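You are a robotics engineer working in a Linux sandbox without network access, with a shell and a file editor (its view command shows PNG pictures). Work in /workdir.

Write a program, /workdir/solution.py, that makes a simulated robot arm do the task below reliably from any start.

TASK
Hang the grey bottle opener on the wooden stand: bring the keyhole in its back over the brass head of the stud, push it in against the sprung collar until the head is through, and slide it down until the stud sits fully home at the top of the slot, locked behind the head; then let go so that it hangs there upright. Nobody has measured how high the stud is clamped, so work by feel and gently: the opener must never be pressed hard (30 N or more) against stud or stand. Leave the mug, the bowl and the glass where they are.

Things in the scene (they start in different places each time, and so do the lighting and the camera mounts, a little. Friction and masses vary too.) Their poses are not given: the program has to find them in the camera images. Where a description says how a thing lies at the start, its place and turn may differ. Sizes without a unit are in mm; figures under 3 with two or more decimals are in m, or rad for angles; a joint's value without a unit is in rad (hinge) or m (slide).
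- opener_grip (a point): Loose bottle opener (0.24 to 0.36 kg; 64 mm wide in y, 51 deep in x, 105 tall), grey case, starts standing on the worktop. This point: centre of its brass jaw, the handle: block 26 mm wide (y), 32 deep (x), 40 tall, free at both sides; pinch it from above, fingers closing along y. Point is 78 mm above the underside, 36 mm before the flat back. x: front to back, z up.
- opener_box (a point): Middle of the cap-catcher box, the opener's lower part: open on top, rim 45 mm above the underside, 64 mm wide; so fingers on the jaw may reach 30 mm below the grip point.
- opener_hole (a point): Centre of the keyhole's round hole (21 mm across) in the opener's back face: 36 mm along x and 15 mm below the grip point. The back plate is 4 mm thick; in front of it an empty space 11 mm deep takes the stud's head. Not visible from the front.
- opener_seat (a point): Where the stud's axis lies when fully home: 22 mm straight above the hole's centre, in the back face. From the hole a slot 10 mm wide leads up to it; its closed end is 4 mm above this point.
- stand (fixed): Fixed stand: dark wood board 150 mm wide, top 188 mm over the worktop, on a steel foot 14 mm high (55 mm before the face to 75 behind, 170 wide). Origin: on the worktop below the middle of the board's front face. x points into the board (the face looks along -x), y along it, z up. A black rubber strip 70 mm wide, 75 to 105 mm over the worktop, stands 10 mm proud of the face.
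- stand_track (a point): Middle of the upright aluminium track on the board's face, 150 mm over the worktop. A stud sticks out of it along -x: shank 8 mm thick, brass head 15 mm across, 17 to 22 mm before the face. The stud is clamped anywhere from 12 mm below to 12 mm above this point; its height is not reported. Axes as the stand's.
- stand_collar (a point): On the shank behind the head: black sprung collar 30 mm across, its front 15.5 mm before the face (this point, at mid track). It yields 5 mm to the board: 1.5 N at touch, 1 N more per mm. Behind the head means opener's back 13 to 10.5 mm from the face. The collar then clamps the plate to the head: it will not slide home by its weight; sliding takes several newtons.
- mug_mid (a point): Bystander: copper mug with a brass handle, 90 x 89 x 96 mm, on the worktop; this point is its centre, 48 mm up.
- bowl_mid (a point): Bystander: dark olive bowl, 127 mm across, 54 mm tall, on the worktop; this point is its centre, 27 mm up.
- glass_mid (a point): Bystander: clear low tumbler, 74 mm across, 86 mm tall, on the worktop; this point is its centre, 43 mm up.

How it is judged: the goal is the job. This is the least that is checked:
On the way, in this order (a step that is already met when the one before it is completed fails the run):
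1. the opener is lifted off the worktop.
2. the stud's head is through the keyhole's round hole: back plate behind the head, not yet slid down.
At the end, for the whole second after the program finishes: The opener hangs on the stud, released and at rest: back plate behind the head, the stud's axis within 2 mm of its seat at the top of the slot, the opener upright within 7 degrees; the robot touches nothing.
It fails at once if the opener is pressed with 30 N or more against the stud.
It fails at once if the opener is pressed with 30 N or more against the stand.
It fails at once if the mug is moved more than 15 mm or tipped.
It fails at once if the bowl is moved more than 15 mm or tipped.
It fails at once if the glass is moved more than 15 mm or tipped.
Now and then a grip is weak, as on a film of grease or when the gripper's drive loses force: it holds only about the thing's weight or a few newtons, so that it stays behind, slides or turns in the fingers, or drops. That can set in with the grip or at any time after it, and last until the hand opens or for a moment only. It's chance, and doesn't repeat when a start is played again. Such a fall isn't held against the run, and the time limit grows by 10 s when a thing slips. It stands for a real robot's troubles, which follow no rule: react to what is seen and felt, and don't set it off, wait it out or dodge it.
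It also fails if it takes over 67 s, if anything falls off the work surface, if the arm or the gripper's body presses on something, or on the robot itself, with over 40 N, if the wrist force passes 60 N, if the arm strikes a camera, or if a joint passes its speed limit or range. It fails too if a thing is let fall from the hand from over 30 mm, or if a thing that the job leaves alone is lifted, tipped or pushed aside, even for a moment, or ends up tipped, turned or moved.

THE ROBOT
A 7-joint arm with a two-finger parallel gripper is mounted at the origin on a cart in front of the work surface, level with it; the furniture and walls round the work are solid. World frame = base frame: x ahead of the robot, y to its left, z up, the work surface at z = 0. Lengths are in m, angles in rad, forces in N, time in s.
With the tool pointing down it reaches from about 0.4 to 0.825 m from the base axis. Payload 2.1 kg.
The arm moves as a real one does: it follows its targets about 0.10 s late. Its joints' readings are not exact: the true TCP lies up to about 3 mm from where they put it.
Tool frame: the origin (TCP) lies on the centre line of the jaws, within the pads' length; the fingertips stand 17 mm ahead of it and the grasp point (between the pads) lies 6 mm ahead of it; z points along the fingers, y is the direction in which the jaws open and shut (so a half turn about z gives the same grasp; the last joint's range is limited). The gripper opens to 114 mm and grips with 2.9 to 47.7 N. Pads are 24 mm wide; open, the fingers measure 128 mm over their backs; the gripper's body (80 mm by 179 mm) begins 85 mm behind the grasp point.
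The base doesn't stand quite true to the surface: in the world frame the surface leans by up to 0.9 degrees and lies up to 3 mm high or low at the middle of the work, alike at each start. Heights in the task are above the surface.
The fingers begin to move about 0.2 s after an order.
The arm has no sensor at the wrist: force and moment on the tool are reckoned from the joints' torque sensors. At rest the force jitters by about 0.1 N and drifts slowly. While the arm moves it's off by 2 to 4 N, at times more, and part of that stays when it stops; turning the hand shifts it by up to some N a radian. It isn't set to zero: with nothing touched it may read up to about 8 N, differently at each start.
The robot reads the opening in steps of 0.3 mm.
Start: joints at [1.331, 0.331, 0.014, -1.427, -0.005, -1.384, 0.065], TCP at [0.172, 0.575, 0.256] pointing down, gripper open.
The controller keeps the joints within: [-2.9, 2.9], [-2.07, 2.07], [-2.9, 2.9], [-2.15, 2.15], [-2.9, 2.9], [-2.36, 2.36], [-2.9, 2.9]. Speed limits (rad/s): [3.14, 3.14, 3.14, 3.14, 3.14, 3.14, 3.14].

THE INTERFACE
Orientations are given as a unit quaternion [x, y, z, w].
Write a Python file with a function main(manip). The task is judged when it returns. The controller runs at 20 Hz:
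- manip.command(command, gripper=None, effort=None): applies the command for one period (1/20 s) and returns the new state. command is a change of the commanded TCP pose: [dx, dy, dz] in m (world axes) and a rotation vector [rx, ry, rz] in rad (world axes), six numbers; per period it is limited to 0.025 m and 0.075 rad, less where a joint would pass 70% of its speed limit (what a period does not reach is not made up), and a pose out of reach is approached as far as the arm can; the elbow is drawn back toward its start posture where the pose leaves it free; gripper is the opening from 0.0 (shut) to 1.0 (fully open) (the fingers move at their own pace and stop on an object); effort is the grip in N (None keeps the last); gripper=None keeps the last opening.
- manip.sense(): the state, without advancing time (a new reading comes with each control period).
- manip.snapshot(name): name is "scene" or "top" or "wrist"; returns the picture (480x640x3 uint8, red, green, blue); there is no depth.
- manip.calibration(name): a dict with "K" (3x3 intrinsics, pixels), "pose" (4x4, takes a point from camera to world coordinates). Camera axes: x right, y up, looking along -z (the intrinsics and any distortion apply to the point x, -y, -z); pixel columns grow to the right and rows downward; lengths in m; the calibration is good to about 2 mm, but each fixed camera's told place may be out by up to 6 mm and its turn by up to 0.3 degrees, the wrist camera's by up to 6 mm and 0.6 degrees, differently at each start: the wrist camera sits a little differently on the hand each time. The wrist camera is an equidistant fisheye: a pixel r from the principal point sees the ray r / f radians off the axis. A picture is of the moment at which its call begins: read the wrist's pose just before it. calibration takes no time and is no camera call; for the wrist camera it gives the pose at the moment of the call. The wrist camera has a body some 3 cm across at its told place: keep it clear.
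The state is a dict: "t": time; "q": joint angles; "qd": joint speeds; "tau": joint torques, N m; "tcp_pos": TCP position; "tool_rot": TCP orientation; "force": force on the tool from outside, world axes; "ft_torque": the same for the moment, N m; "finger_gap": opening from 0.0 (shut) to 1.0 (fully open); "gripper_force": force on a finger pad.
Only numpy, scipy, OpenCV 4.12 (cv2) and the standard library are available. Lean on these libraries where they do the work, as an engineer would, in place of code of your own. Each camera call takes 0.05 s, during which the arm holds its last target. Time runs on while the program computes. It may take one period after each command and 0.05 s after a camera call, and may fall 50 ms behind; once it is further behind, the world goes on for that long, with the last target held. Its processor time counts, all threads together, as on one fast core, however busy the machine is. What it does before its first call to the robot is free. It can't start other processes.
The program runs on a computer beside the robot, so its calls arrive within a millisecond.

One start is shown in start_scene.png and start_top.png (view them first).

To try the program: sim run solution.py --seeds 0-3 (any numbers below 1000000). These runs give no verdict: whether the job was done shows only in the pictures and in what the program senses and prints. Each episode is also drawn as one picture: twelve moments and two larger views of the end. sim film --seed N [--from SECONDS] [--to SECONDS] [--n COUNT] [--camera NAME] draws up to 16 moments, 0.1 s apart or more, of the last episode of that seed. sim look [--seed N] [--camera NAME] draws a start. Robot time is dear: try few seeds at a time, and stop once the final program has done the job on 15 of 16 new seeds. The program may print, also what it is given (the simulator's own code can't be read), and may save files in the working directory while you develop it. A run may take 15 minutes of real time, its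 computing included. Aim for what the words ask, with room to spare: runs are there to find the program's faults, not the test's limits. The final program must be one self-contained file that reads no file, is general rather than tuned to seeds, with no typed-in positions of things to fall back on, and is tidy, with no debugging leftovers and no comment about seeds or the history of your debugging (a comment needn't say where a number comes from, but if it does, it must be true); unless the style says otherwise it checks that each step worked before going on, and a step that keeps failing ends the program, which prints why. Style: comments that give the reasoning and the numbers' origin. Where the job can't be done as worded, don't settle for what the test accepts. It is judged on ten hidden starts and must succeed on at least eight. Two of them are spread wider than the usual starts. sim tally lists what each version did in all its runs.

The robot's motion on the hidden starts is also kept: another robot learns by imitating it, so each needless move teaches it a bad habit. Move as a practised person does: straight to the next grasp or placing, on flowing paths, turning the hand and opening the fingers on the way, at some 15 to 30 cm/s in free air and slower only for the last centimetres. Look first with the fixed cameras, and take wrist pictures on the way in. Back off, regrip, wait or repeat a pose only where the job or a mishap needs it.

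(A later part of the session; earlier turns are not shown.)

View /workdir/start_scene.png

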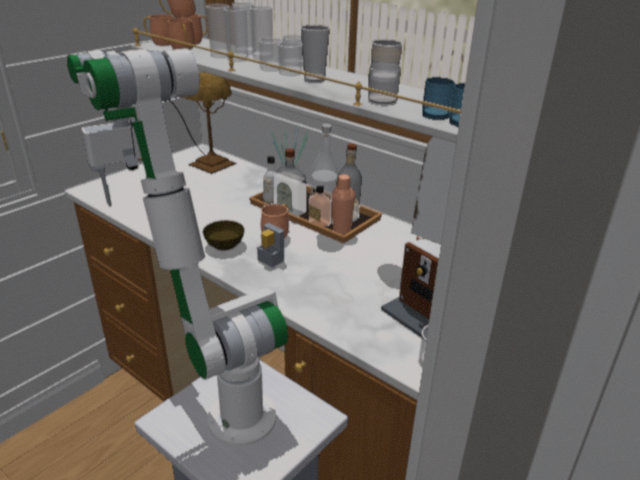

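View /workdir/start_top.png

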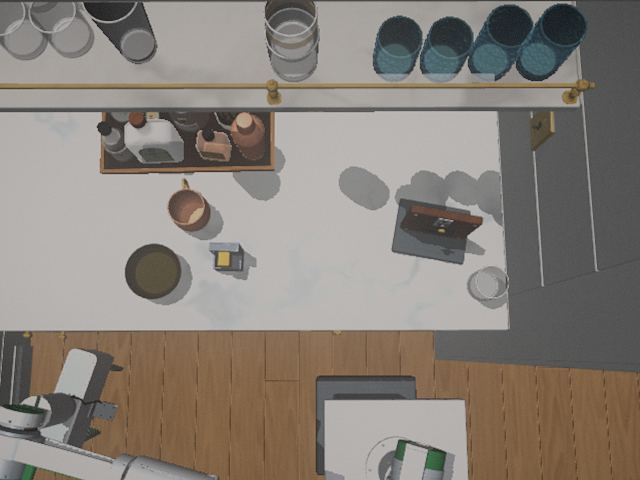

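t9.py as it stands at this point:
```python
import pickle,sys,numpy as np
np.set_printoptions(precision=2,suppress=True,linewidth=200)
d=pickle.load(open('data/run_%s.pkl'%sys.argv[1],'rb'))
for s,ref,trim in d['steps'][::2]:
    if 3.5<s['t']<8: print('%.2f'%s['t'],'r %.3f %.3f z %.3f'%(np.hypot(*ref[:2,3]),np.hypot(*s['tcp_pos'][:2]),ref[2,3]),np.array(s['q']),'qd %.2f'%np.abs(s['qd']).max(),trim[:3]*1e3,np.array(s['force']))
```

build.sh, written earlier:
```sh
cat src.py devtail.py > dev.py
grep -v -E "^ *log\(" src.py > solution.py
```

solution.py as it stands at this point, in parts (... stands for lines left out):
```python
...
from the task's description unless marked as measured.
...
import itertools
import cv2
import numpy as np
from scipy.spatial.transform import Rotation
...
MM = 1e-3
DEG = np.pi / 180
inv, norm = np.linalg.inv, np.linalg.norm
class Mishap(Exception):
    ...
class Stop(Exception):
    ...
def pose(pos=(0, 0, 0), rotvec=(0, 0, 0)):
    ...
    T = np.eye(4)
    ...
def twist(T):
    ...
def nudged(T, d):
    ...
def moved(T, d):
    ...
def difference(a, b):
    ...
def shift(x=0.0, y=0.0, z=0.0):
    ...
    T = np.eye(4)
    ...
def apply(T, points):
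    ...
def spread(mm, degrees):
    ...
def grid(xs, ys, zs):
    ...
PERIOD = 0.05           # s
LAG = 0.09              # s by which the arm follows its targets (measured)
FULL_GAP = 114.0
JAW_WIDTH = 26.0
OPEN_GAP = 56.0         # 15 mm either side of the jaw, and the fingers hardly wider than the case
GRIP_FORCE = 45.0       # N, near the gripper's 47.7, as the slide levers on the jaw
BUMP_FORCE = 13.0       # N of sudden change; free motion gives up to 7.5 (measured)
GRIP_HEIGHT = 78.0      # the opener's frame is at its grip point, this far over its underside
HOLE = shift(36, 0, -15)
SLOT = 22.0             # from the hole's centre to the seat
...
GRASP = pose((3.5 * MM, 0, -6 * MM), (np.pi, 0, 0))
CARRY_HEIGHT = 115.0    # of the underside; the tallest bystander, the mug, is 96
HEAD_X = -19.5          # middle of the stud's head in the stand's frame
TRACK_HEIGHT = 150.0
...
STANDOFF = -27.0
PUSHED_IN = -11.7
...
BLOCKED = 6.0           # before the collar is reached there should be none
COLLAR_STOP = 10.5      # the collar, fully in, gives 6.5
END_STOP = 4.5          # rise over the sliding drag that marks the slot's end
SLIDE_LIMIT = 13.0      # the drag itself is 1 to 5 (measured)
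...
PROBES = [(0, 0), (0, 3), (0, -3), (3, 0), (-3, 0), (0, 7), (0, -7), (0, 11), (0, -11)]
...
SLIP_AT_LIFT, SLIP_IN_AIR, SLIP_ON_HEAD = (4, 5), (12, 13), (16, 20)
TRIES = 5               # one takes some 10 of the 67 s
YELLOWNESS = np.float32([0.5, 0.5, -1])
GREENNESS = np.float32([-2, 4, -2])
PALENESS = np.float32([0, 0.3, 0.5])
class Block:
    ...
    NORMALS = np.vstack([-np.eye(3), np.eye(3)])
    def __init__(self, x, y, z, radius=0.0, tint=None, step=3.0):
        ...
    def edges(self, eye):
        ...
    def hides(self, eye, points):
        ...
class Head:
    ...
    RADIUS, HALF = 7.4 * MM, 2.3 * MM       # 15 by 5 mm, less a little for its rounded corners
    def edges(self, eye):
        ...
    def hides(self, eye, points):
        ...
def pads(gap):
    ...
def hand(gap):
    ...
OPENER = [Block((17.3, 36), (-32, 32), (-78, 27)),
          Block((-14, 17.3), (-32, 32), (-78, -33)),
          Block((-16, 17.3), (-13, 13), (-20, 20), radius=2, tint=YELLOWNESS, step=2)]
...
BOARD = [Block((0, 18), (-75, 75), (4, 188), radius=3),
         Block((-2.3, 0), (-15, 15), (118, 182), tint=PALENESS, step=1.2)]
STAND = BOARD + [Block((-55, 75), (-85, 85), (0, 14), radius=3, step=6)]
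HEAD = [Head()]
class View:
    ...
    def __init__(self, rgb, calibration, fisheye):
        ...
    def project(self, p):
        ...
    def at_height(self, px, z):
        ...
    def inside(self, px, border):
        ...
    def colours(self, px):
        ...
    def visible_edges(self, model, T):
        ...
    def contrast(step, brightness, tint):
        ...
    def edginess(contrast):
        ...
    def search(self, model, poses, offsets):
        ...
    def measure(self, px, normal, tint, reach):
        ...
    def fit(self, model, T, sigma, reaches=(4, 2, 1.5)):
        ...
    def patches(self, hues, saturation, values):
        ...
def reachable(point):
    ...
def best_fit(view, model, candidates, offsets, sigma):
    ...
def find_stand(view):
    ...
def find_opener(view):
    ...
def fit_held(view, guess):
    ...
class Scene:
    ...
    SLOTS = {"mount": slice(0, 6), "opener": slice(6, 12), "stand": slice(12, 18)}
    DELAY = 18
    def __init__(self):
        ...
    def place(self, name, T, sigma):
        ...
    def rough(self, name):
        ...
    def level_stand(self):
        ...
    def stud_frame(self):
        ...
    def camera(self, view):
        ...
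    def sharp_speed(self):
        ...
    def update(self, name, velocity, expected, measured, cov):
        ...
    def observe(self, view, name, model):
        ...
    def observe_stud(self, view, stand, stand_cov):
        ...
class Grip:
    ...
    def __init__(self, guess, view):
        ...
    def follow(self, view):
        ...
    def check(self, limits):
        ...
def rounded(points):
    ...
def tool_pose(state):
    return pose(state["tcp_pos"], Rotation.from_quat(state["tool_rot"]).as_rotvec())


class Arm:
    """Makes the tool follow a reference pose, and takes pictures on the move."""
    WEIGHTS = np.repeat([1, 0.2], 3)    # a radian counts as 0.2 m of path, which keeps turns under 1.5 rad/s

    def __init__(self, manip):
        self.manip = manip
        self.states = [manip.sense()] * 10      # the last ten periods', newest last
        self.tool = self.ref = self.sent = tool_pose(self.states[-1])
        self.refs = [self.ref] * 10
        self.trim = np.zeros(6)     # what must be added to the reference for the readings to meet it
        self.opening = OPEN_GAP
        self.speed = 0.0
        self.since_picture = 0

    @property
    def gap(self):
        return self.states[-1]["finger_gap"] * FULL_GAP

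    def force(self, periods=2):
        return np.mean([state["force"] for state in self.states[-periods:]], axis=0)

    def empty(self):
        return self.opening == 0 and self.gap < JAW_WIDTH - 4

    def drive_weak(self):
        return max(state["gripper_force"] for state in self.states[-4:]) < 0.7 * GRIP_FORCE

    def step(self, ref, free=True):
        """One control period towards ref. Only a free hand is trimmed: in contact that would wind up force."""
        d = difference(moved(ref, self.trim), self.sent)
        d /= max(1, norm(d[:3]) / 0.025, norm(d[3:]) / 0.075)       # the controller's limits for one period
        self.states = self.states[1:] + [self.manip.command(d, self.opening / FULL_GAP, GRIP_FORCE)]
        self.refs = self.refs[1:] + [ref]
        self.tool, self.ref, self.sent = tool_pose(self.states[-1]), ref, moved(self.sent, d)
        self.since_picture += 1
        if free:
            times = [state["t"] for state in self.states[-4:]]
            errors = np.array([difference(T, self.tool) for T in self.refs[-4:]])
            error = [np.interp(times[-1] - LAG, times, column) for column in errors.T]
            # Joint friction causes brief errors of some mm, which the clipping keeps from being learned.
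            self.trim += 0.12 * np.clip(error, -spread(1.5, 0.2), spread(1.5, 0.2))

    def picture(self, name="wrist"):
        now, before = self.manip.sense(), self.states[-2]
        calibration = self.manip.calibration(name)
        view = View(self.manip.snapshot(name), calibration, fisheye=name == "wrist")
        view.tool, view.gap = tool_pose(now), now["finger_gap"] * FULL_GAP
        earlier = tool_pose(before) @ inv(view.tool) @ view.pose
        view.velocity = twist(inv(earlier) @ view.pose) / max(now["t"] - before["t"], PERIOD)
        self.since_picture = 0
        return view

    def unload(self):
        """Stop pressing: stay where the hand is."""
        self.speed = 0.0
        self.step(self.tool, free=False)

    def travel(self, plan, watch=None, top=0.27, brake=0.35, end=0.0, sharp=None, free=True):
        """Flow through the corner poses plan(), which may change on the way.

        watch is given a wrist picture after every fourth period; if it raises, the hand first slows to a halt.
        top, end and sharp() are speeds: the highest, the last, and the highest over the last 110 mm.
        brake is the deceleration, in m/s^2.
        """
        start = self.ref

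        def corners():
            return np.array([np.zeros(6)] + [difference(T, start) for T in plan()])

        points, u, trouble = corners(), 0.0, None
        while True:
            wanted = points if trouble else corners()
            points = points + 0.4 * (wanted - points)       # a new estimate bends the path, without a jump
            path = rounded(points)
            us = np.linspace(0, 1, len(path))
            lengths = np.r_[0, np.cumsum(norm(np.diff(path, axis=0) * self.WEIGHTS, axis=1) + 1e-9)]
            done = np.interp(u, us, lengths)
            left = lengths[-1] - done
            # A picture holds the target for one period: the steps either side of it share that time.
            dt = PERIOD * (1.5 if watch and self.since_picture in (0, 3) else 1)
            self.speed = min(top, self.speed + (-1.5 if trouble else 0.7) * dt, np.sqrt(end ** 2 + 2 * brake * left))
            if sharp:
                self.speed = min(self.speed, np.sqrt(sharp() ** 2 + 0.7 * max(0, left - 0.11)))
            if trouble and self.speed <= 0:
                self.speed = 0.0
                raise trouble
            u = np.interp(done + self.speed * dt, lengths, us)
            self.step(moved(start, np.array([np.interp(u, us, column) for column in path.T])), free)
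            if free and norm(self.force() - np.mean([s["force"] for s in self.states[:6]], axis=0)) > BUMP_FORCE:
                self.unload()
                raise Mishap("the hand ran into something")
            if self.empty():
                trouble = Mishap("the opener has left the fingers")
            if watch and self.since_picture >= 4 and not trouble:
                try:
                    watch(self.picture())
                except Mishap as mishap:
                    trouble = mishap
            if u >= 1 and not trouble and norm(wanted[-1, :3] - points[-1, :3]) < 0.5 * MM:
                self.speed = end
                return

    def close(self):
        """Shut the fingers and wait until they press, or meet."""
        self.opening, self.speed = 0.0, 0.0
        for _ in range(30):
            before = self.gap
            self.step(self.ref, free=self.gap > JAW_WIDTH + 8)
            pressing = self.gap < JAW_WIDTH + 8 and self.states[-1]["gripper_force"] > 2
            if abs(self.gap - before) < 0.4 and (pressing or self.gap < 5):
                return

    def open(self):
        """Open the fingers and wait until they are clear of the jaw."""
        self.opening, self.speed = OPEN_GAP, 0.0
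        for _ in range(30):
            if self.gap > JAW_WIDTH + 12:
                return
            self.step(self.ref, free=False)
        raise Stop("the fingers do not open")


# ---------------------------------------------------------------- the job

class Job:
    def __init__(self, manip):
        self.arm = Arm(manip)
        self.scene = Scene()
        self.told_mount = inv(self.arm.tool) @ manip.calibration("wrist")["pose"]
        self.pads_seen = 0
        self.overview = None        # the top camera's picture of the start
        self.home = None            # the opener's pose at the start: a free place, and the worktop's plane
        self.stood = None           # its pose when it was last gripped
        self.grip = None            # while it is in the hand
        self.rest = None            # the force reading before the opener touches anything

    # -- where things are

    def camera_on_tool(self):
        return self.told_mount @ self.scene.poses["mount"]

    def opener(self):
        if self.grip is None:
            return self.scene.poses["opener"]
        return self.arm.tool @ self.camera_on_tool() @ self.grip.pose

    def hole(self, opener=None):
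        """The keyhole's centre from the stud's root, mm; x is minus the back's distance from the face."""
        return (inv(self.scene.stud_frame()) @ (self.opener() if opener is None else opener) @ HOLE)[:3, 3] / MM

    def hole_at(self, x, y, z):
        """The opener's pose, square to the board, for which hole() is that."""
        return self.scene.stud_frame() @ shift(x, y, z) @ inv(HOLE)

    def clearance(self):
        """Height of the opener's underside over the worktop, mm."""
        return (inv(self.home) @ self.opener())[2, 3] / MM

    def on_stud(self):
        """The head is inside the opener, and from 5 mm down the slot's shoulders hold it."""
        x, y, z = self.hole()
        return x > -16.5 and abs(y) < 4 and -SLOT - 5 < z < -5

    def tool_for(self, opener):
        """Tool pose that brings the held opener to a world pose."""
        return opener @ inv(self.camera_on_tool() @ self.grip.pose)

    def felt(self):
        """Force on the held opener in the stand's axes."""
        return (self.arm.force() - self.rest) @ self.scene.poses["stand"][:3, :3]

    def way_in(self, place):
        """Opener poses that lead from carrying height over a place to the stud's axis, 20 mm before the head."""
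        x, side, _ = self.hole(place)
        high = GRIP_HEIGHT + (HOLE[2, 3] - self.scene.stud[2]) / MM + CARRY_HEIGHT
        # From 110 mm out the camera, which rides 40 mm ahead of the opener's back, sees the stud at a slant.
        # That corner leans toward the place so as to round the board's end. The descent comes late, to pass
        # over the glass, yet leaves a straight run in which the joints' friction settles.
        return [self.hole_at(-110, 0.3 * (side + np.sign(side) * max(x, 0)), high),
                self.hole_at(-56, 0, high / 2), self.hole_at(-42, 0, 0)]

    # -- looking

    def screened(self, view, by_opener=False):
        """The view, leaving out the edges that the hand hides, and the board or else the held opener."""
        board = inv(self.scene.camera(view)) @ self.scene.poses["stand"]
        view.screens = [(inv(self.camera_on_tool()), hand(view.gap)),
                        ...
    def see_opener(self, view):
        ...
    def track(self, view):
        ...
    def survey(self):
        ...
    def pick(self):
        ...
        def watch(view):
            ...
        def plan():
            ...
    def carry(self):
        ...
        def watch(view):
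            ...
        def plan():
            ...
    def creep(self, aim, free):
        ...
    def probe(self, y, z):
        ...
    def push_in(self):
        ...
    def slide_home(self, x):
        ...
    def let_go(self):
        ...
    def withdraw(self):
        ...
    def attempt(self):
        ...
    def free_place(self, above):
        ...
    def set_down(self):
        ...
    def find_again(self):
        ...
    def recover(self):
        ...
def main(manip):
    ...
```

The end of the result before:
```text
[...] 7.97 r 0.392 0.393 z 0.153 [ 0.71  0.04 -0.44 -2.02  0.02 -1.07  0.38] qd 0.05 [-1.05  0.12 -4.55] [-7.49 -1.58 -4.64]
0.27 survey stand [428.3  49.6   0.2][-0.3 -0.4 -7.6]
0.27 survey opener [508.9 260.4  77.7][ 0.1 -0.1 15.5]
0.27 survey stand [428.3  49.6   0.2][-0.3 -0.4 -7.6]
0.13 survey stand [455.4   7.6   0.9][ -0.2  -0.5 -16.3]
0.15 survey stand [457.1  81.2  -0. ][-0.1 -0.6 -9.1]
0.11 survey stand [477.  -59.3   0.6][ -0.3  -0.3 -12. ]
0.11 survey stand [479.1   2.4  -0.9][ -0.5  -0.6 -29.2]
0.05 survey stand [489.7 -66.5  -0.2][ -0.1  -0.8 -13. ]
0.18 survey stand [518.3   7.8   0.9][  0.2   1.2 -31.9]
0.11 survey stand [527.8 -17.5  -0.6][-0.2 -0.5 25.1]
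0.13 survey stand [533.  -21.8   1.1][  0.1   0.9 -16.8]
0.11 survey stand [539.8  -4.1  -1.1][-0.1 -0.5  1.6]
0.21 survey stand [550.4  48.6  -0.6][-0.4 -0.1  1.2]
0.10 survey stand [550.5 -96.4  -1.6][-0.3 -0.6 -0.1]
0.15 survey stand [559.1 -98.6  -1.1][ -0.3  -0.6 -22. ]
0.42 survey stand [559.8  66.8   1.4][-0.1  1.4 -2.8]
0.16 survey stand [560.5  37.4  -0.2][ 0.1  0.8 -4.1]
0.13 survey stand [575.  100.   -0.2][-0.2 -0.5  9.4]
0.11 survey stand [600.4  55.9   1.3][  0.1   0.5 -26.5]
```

```bash
cd /workdir && python3 - <<'E'
s=open('src.py').read()
old=s[s.index("        return [self.hole_at(-110, 0.3 *"):s.index("    # -- looking")]
new='''        side = 0.3 * (side + np.sign(side) * max(x, 0))
        # A stand near the robot leaves less room: 330 mm from the base the elbow is at its limit (measured).
        out = np.clip(norm(self.hole_at(0, side, high)[:2, 3]) / MM - 335, 75, 110)
        return [self.hole_at(-out, side, high), self.hole_at(-56, 0, high / 2), self.hole_at(-42, 0, 0)]

'''
s=s.replace(old,new)
open('src.py','w').write(s)
E
sh build.sh; grep -E "stud" data/run_0.1798.txt; sim run dev.py --seeds 209;  grep -E "stud" data/run_0.1798.txt; python3 t9.py 0.1798 | sed -n 10,24p
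```

```text
5.12 stud 0.80 1.00 [-19.5  -0.  157.2] 0.74
5.37 stud 0.83 0.93 [-19.6  -0.  157.2] 0.66
5.62 stud 0.85 0.91 [-19.6  -0.1 157.2] 0.64
5.87 stud 0.84 1.00 [-19.7   0.  157.5] 0.60
seed 209: ran (11.77 s, 0.47 s of it while the program computed)
  peaks (forces smoothed over 0.04 s; joint_speed as a share of its limit): {'wrist_N': 12.02, 'joint_speed': 0.28}
  printed:
    The opener hangs on the stud.
    0.1798
    9.21 ! stop -22.20 9.55 2.16 -11.15 6.69
    10.21 hung [-12.8  -0.2 -22. ] 0.58 [True, True, True]
seed 209 drawn, picture: /workdir/pics/film_70_209.png
1 run
5.11 stud 0.81 1.00 [-19.5  -0.1 156.3] 0.79
5.36 stud 0.84 0.87 [-19.5  -0.1 156.8] 0.69
5.61 stud 0.86 1.00 [-19.6  -0.1 156.9] 0.67
4.71 r 0.432 0.455 z 0.184 [ 0.79  0.1  -0.22 -1.88  0.01 -1.15  0.52] qd 0.50 [-2.   -0.49 -4.43] [ 8.17  2.39 -7.58]
4.81 r 0.407 0.428 z 0.182 [ 0.8   0.05 -0.22 -1.93  0.   -1.15  0.58] qd 0.65 [-2.07 -0.46 -4.79] [ 0.28 -1.47 -6.97]
4.96 r 0.384 0.403 z 0.180 [ 0.82 -0.01 -0.23 -1.99 -0.01 -1.13  0.65] qd 0.43 [-2.43 -0.68 -5.15] [ 6.13  0.06 -7.59]
5.06 r 0.364 0.380 z 0.178 [ 0.83 -0.05 -0.24 -2.04 -0.02 -1.14  0.67] qd 0.44 [-2.46 -0.45 -5.51] [ 1.05 -1.24 -5.23]
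5.21 r 0.351 0.361 z 0.176 [ 0.82 -0.1  -0.26 -2.08 -0.04 -1.13  0.7 ] qd 0.26 [-2.73 -0.49 -5.83] [ 2.48 -0.74 -6.77]
5.31 r 0.347 0.350 z 0.174 [ 0.82 -0.12 -0.28 -2.1  -0.04 -1.14  0.68] qd 0.26 [-2.78 -0.48 -5.96] [ 1.65  0.57 -7.36]
5.46 r 0.347 0.345 z 0.173 [ 0.81 -0.12 -0.32 -2.11 -0.05 -1.13  0.64] qd 0.52 [-2.42 -0.49 -5.9 ] [ 1.04  2.12 -6.16]
5.56 r 0.348 0.346 z 0.171 [ 0.79 -0.12 -0.34 -2.11 -0.05 -1.12  0.6 ] qd 0.44 [-2.25 -0.57 -5.81] [ 2.32 -1.25 -5.6 ]
5.71 r 0.350 0.346 z 0.168 [ 0.77 -0.11 -0.37 -2.11 -0.05 -1.12  0.55] qd 0.39 [-1.92 -0.49 -5.53] [-0.85  0.89 -6.  ]
5.81 r 0.355 0.347 z 0.164 [ 0.76 -0.1  -0.39 -2.11 -0.05 -1.12  0.52] qd 0.36 [-1.56 -0.17 -5.17] [ 1.53 -2.13 -8.63]
5.96 r 0.363 0.354 z 0.160 [ 0.74 -0.07 -0.41 -2.1  -0.04 -1.1   0.48] qd 0.24 [-1.2   0.19 -4.99] [-0.92 -2.23 -5.82]
6.06 r 0.370 0.362 z 0.159 [ 0.74 -0.05 -0.41 -2.09 -0.03 -1.09  0.46] qd 0.21 [-0.9   0.3  -4.78] [-1.2  -1.34 -6.19]
6.21 r 0.375 0.373 z 0.160 [ 0.73 -0.03 -0.42 -2.07 -0.02 -1.08  0.44] qd 0.11 [-1.08  0.17 -4.68] [ 0.92 -3.02 -6.55]
6.31 r 0.376 0.376 z 0.160 [ 0.72 -0.02 -0.42 -2.06 -0.02 -1.08  0.43] qd 0.06 [-1.35  0.07 -4.62] [-0.1  -3.48 -5.89]
6.46 r 0.378 0.378 z 0.160 [ 0.72 -0.01 -0.42 -2.06 -0.01 -1.08  0.43] qd 0.07 [-1.59 -0.01 -4.59] [-0.29 -2.46 -7.17]
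```

```bash
cd /workdir && cp solution.py reach.py && cat >> reach.py <<'E'

def main(manip):
    np.set_printoptions(precision=3, suppress=True, linewidth=200)
    arm = Arm(manip)
    s0 = arm.ref
    def at(r, z): 
        T = s0.copy(); T[:3, 3] = r * np.cos(.9), r * np.sin(.9), z; return T
    arm.travel(lambda: [at(.4, .25), at(.37, .16)])
    for r in list(np.linspace(.37, .30, 14)) + list(np.linspace(.30, .38, 14)) + [.38] * 6:
        arm.step(at(r, .16)); s = arm.states[-1]
        print('%.3f %.3f' % (r, norm(s['tcp_pos'][:2])), difference(arm.tool, arm.ref), np.array(s['q']), '%.2f' % np.abs(s['qd']).max())
E
sim run reach.py --seeds 209
```

```text
seed 209: ran (4.75 s)
  peaks (forces smoothed over 0.04 s; joint_speed as a share of its limit): {'wrist_N': 2.26, 'joint_speed': 0.7}
  printed:
    0.370 0.370 [ 0.     0.     0.002  0.001 -0.002 -0.002] [ 1.205 -0.045 -0.198 -2.08  -0.007 -1.11  -0.27 ] 0.10
    0.365 0.370 [ 0.003  0.005  0.001  0.002 -0.003 -0.001] [ 1.206 -0.044 -0.198 -2.082 -0.008 -1.106 -0.269] 0.13
    0.359 0.371 [ 0.006  0.009 -0.     0.006 -0.006  0.001] [ 1.21  -0.047 -0.198 -2.087 -0.009 -1.098 -0.267] 0.12
    0.354 0.365 [ 0.006  0.01  -0.001  0.004 -0.004  0.001] [ 1.216 -0.055 -0.2   -2.096 -0.011 -1.101 -0.263] 0.20
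    0.348 0.360 [ 0.006  0.01  -0.001  0.002 -0.004  0.002] [ 1.223 -0.066 -0.205 -2.106 -0.014 -1.103 -0.258] 0.23
    0.343 0.354 [ 0.006  0.009 -0.001  0.001 -0.003  0.002] [ 1.234 -0.078 -0.211 -2.116 -0.017 -1.106 -0.252] 0.27
    0.338 0.349 [ 0.006  0.009 -0.001  0.001 -0.002  0.002] [ 1.251 -0.09  -0.223 -2.125 -0.021 -1.109 -0.246] 0.42
    0.332 0.343 [ 0.006  0.009 -0.     0.001 -0.002  0.002] [ 1.278 -0.102 -0.244 -2.133 -0.025 -1.112 -0.237] 0.71
    0.327 0.338 [ 0.006  0.009 -0.     0.001 -0.002  0.001] [ 1.323 -0.112 -0.281 -2.139 -0.033 -1.115 -0.225] 1.15
    0.322 0.332 [ 0.006  0.009 -0.     0.001 -0.002  0.001] [ 1.393 -0.122 -0.338 -2.143 -0.043 -1.118 -0.206] 1.63
    0.316 0.326 [ 0.006  0.009  0.     0.001 -0.002 -0.   ] [ 1.484 -0.132 -0.411 -2.146 -0.056 -1.122 -0.182] 1.97
    0.311 0.321 [ 0.006  0.009  0.     0.001 -0.002 -0.001] [ 1.586 -0.144 -0.492 -2.147 -0.073 -1.127 -0.151] 2.12
    0.305 0.317 [ 0.006  0.009  0.001  0.    -0.002 -0.002] [ 1.694 -0.159 -0.573 -2.148 -0.093 -1.134 -0.114] 2.17
    0.300 0.312 [ 0.007  0.01   0.001 -0.001 -0.003 -0.003] [ 1.803 -0.179 -0.651 -2.148 -0.117 -1.144 -0.071] 2.19
    0.300 0.309 [ 0.005  0.007  0.003 -0.001 -0.002 -0.003] [ 1.908 -0.205 -0.721 -2.149 -0.145 -1.158 -0.022] 1.87
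    0.306 0.307 [-0.001  0.002  0.004  0.005  0.004 -0.002] [ 1.977 -0.228 -0.766 -2.149 -0.161 -1.165  0.009] 0.93
    0.312 0.307 [-0.004 -0.003  0.002  0.001  0.007  0.006] [ 2.01  -0.224 -0.796 -2.146 -0.162 -1.165  0.005] 0.52
    0.318 0.311 [-0.005 -0.005  0.001 -0.     0.006  0.005] [ 2.027 -0.206 -0.82  -2.137 -0.154 -1.159 -0.007] 0.46
    0.325 0.317 [-0.006 -0.005  0.001 -0.     0.006  0.006] [ 2.036 -0.182 -0.842 -2.124 -0.138 -1.151 -0.028] 0.54
    0.331 0.323 [-0.006 -0.006  0.001 -0.     0.005  0.006] [ 2.041 -0.154 -0.863 -2.111 -0.119 -1.142 -0.053] 0.58
    0.337 0.329 [-0.006 -0.005  0.001  0.     0.004  0.005] [ 2.044 -0.124 -0.883 -2.097 -0.097 -1.132 -0.081] 0.62
    0.343 0.335 [-0.006 -0.005  0.001  0.001  0.002  0.005] [ 2.043 -0.092 -0.901 -2.083 -0.073 -1.123 -0.111] 0.68
    0.349 0.342 [-0.006 -0.005 -0.    -0.001 -0.001  0.004] [ 2.038 -0.056 -0.916 -2.068 -0.047 -1.114 -0.142] 0.71
    0.355 0.348 [-0.006 -0.005 -0.    -0.001 -0.002  0.004] [ 2.032 -0.024 -0.929 -2.054 -0.019 -1.107 -0.175] 0.66
    0.362 0.354 [-0.006 -0.005 -0.    -0.001 -0.002  0.004] [ 2.02   0.008 -0.938 -2.04   0.009 -1.103 -0.208] 0.66
    0.368 0.360 [-0.007 -0.005 -0.    -0.001 -0.002  0.004] [ 2.002  0.038 -0.941 -2.026  0.036 -1.1   -0.241] 0.63
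    0.374 0.366 [-0.007 -0.004 -0.    -0.001 -0.002  0.005] [ 1.983  0.066 -0.941 -2.012  0.061 -1.098 -0.271] 0.58
    0.380 0.372 [-0.009 -0.003 -0.    -0.    -0.002  0.007] [ 1.966  0.093 -0.938 -1.998  0.086 -1.096 -0.299] 0.54
    0.380 0.378 [-0.004  0.001 -0.    -0.    -0.003  0.007] [ 1.944  0.116 -0.935 -1.984  0.106 -1.096 -0.324] 0.42
    0.380 0.382 [-0.001  0.003  0.    -0.001 -0.004  0.003] [ 1.928  0.129 -0.932 -1.976  0.115 -1.096 -0.338] 0.20
    0.380 0.383 [ 0.     0.003  0.     0.    -0.003  0.002] [ 1.921  0.133 -0.93  -1.973  0.121 -1.096 -0.344] 0.11
    0.380 0.383 [ 0.001  0.004  0.     0.001 -0.002  0.001] [ 1.916  0.134 -0.927 -1.972  0.122 -1.096 -0.346] 0.08
    0.380 0.384 [ 0.002  0.003  0.001  0.001 -0.002 -0.001] [ 1.912  0.134 -0.926 -1.971  0.122 -1.097 -0.346] 0.06
    0.380 0.384 [ 0.002  0.003  0.001  0.001 -0.002 -0.001] [ 1.909  0.134 -0.924 -1.971  0.122 -1.097 -0.346] 0.05
seed 209 drawn, picture: /workdir/pics/film_71_209.png
1 run
```

```bash
cd /workdir && sed -i 's/# A stand near the robot leaves less room: 330 mm from the base the elbow is at its limit (measured)./# A stand near the robot leaves less room: within 335 mm of the base the elbow swings out fast (measured)./' src.py && sh build.sh && awk 'length>120' solution.py; md5sum solution.py; sim run solution.py --seeds 300-305 | grep -v drawn
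```

```text
a8a48d6198cae73548d49f40a004a98d  solution.py
seed 300: ran (10.86 s, 0.11 s of it while the program computed)
  peaks (forces smoothed over 0.04 s; joint_speed as a share of its limit): {'wrist_N': 12.42, 'joint_speed': 0.23}
  printed:
    The opener hangs on the stud.
seed 301: ran (11.21 s, 0.11 s of it while the program computed)
  peaks (forces smoothed over 0.04 s; joint_speed as a share of its limit): {'wrist_N': 9.11, 'joint_speed': 0.33}
  printed:
    The opener hangs on the stud.
seed 302: ran (11.7 s, 0.15 s of it while the program computed)
  peaks (forces smoothed over 0.04 s; joint_speed as a share of its limit): {'wrist_N': 9.63, 'joint_speed': 0.4}
  printed:
    The opener hangs on the stud.
seed 303: ran (12.09 s, 0.24 s of it while the program computed)
  peaks (forces smoothed over 0.04 s; joint_speed as a share of its limit): {'wrist_N': 11.46, 'joint_speed': 0.23}
  printed:
    The opener hangs on the stud.
seed 304: ran (12.3 s)
  peaks (forces smoothed over 0.04 s; joint_speed as a share of its limit): {'wrist_N': 9.69, 'joint_speed': 0.22}
  printed:
    Mishap: the opener slid 8 mm and turned 0 degrees in the fingers
    The opener hangs on the stud.
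seed 305: ran (11.15 s)
  peaks (forces smoothed over 0.04 s; joint_speed as a share of its limit): {'wrist_N': 9.67, 'joint_speed': 0.24}
  printed:
    The opener hangs on the stud.
6 run
```

```bash
cd /workdir && sim run solution.py --seeds 306-310 | grep -v drawn
```

```bash
cd /workdir && sim run solution.py --seeds 311-315 | grep -v drawn
```

```text
seed 306: ran (11.75 s, 0.2 s of it while the program computed)
  peaks (forces smoothed over 0.04 s; joint_speed as a share of its limit): {'wrist_N': 12.88, 'joint_speed': 0.29}
  printed:
    The opener hangs on the stud.
seed 307: ran (11.05 s)
  peaks (forces smoothed over 0.04 s; joint_speed as a share of its limit): {'wrist_N': 12.06, 'joint_speed': 0.27}
  printed:
    The opener hangs on the stud.
seed 308: ran (13.01 s, 0.21 s of it while the program computed)
  peaks (forces smoothed over 0.04 s; joint_speed as a share of its limit): {'wrist_N': 18.61, 'joint_speed': 0.29}
  printed:
    Mishap: the slide did not come to rest at the slot's end, but 14 mm down
    The opener hangs on the stud.
seed 309: ran (11.92 s, 0.07 s of it while the program computed)
  peaks (forces smoothed over 0.04 s; joint_speed as a share of its limit): {'wrist_N': 11.39, 'joint_speed': 0.42}
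  printed:
    The opener hangs on the stud.
seed 310: ran (11.2 s)
  peaks (forces smoothed over 0.04 s; joint_speed as a share of its limit): {'wrist_N': 10.18, 'joint_speed': 0.25}
  printed:
    The opener hangs on the stud.
5 run
```

```text
seed 311: ran (11.56 s, 0.16 s of it while the program computed)
  peaks (forces smoothed over 0.04 s; joint_speed as a share of its limit): {'wrist_N': 9.61, 'joint_speed': 0.24}
  printed:
    The opener hangs on the stud.
seed 312: ran (11.05 s, 0.05 s of it while the program computed)
  peaks (forces smoothed over 0.04 s; joint_speed as a share of its limit): {'wrist_N': 9.27, 'joint_speed': 0.27}
  printed:
    The opener hangs on the stud.
seed 313: ran (11.42 s, 0.12 s of it while the program computed)
  peaks (forces smoothed over 0.04 s; joint_speed as a share of its limit): {'wrist_N': 10.77, 'joint_speed': 0.22}
  printed:
    The opener hangs on the stud.
seed 314: ran (12.97 s, 0.07 s of it while the program computed)
  peaks (forces smoothed over 0.04 s; joint_speed as a share of its limit): {'wrist_N': 14.99, 'joint_speed': 0.24}
  printed:
    Mishap: the hand ran into something
    The opener hangs on the stud.
seed 315: ran (11.21 s, 0.11 s of it while the program computed)
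  peaks (forces smoothed over 0.04 s; joint_speed as a share of its limit): {'wrist_N': 12.44, 'joint_speed': 0.25}
  printed:
    The opener hangs on the stud.
5 run
```

```bash
cd /workdir && ls -t pics | head -12; sim film --seed 314 --from 1.5 --to 8 --n 16 --camera wrist; sim film --seed 308 --from 6.5 --to 12 --n 16 --camera wrist; sim tally | tail -30
```

```text
film_87_315.png
film_87_314.png
film_87_313.png
film_87_312.png
film_87_311.png
film_82_310.png
film_82_309.png
film_82_308.png
film_82_307.png
film_82_306.png
film_77_305.png
film_77_304.png
picture: /workdir/pics/part_3_314.png
picture: /workdir/pics/part_4_308.png
versions 1-9: 23 runs
version 10, dev.py: 4 runs, on seeds 7,11-13; peak wrist force 13 N, highest fall 0 mm, largest shift of a thing to be left alone 0 mm
version 11, fault.py: 4 runs, on seeds 7,11-13; peak wrist force 10 N, highest fall 802 mm, largest shift of a thing to be left alone 0 mm
version 12, fault.py: 4 runs, on seeds 7,11-13; peak wrist force 19 N, highest fall 0 mm, largest shift of a thing to be left alone 0 mm
version 13, dev.py: 12 runs, on seeds 100-111; peak wrist force 15 N, highest fall 0 mm, largest shift of a thing to be left alone 0 mm
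version 14, fault.py: 5 runs, on seeds 7,11-13,100; peak wrist force 13 N, highest fall 0 mm, largest shift of a thing to be left alone 0 mm
version 15, fault.py: 3 runs, on seeds 11-13; peak wrist force 11 N, highest fall 0 mm, largest shift of a thing to be left alone 0 mm
version 16, fault.py: 3 runs, on seeds 11-13; peak wrist force 10 N, highest fall 6 mm, largest shift of a thing to be left alone 0 mm
version 17, solution.py: 10 runs, on seeds 200-209; peak wrist force 13 N, highest fall 0 mm, largest shift of a thing to be left alone 0 mm
version 18, dev.py: 1 runs, on seeds 209; peak wrist force 10 N, highest fall 0 mm, largest shift of a thing to be left alone 0 mm
version 19, dev.py: 1 runs, on seeds 209; peak wrist force 12 N, highest fall 0 mm, largest shift of a thing to be left alone 0 mm
version 20, reach.py: 1 runs, on seeds 209; peak wrist force 2 N, highest fall 0 mm, largest shift of a thing to be left alone 0 mm
version 21, solution.py as it stands: 16 runs, on seeds 300-315; peak wrist force 19 N, highest fall 0 mm, largest shift of a thing to be left alone 42 mm
```

View /workdir/pics/part_3_314.png

View /workdir/pics/film_87_314.png

View /workdir/pics/part_4_308.png

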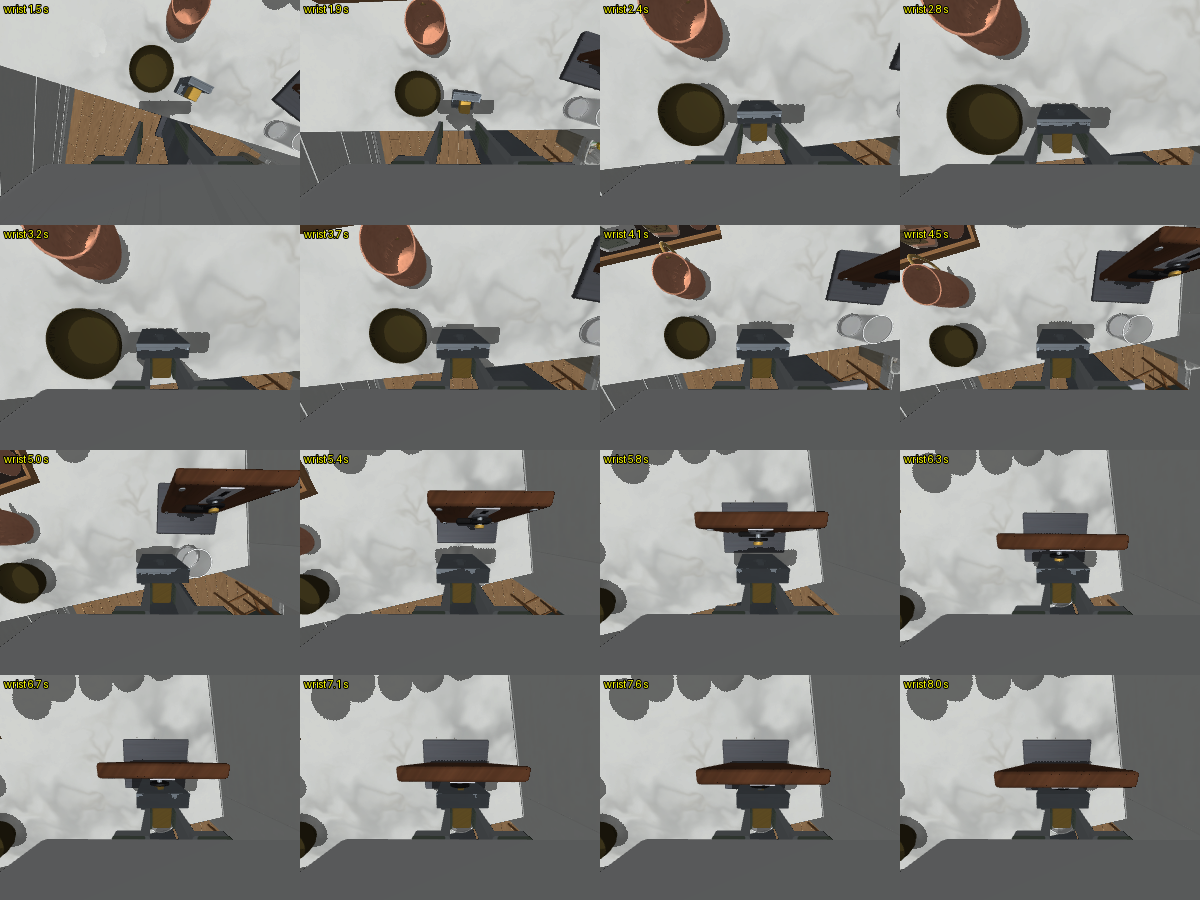

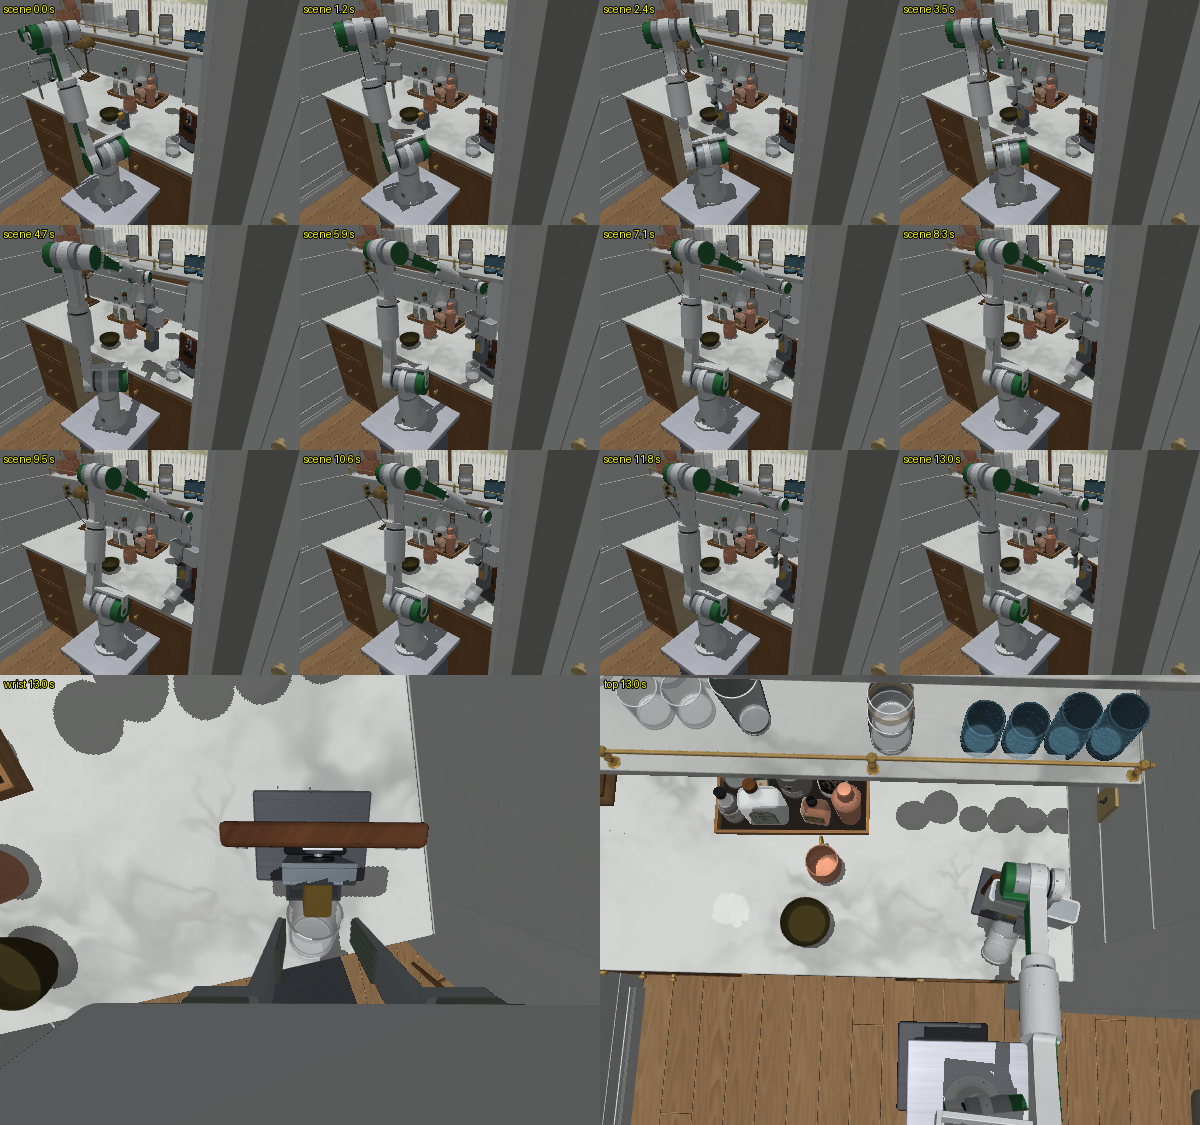

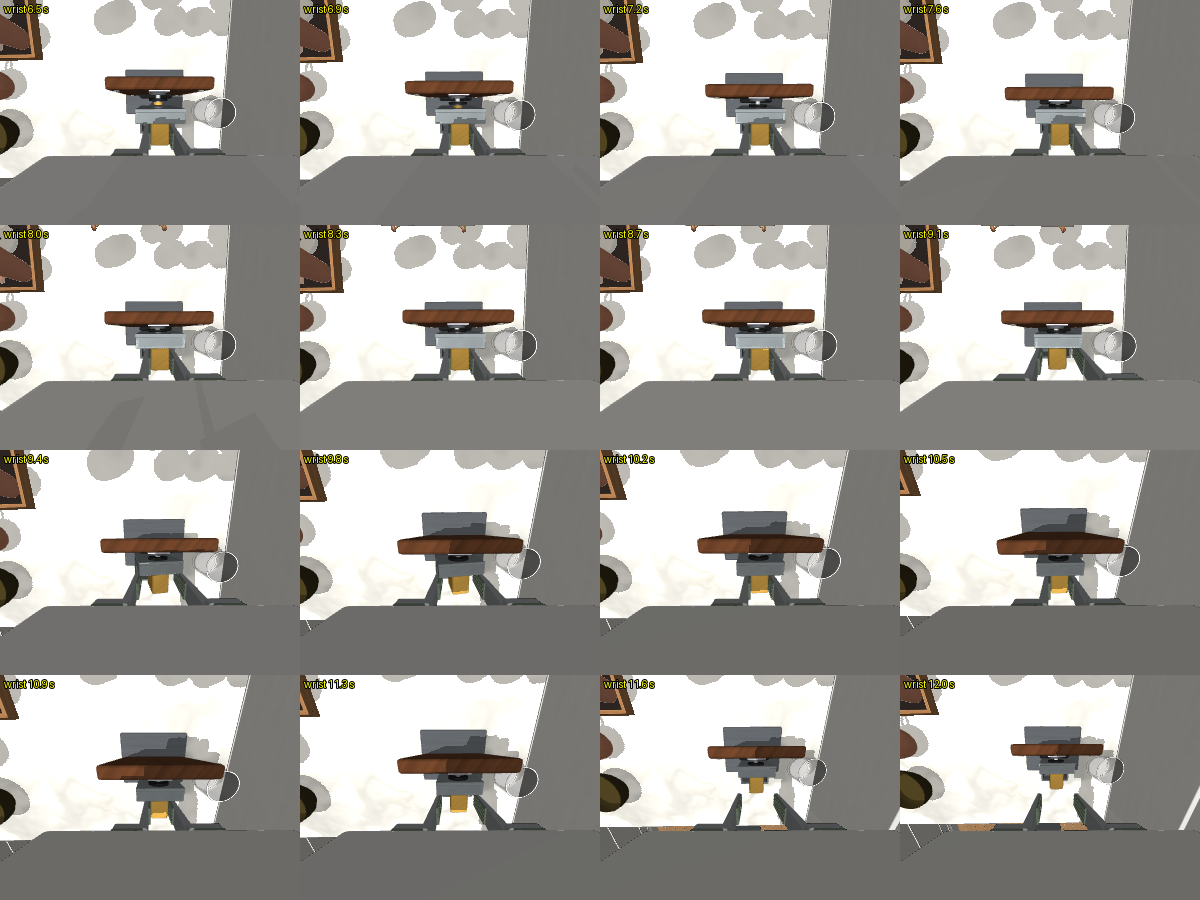

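```bash
cd /workdir && cat t2.py; sim look --seed 314 --camera top; sim film --seed 314 --from 5.5 --to 7.0 --n 16 --camera scene; ls; sim look --help | head -20
```

```text
import dev,pickle,time,cv2,numpy as np
d=pickle.load(open('data/g1_866.pkl','rb'))
for i in range(1,13):
    v=dev.View(cv2.imread('pics/look_%d.png'%i)[...,::-1].copy(),d['top_cal'],False)
    t=time.time();a=dev.find_stand(v);t1=time.time();b=dev.find_opener(v)
    print([None if T is None else np.round(dev.twist(T)[[0,1,5]]*(1e3,1e3,57.3)) for T in(a,b)],'%.2f %.2f'%(t1-t,time.time()-t1),[l[2] for l in dev._L[-1:]])
picture: /workdir/pics/look_13.png
picture: /workdir/pics/part_5_314.png
build.sh
consts.py
data
dbg.py
dev.py
devtail.py
ex1.py
ex2.py
fault.py
fing.py
g0_865.png
g1_866.png
grab.py
lag.py
m.png
m2.png
part1.py
part2.py
pics
reach.py
rv.py
solution.py
src.py
start_scene.png
start_top.png
t1.py
t2.py
t3.py
t4.py
t5.py
t6.py
t7.py
t8.py
t8b.py
t9.py
vis.py
w.png
z.py
usage: sim look [-h] [--seed SEED] [--camera CAMERA]

options:
  -h, --help       show this help message and exit
  --seed SEED
  --camera CAMERA
```

View /workdir/pics/look_13.png

View /workdir/pics/part_5_314.png

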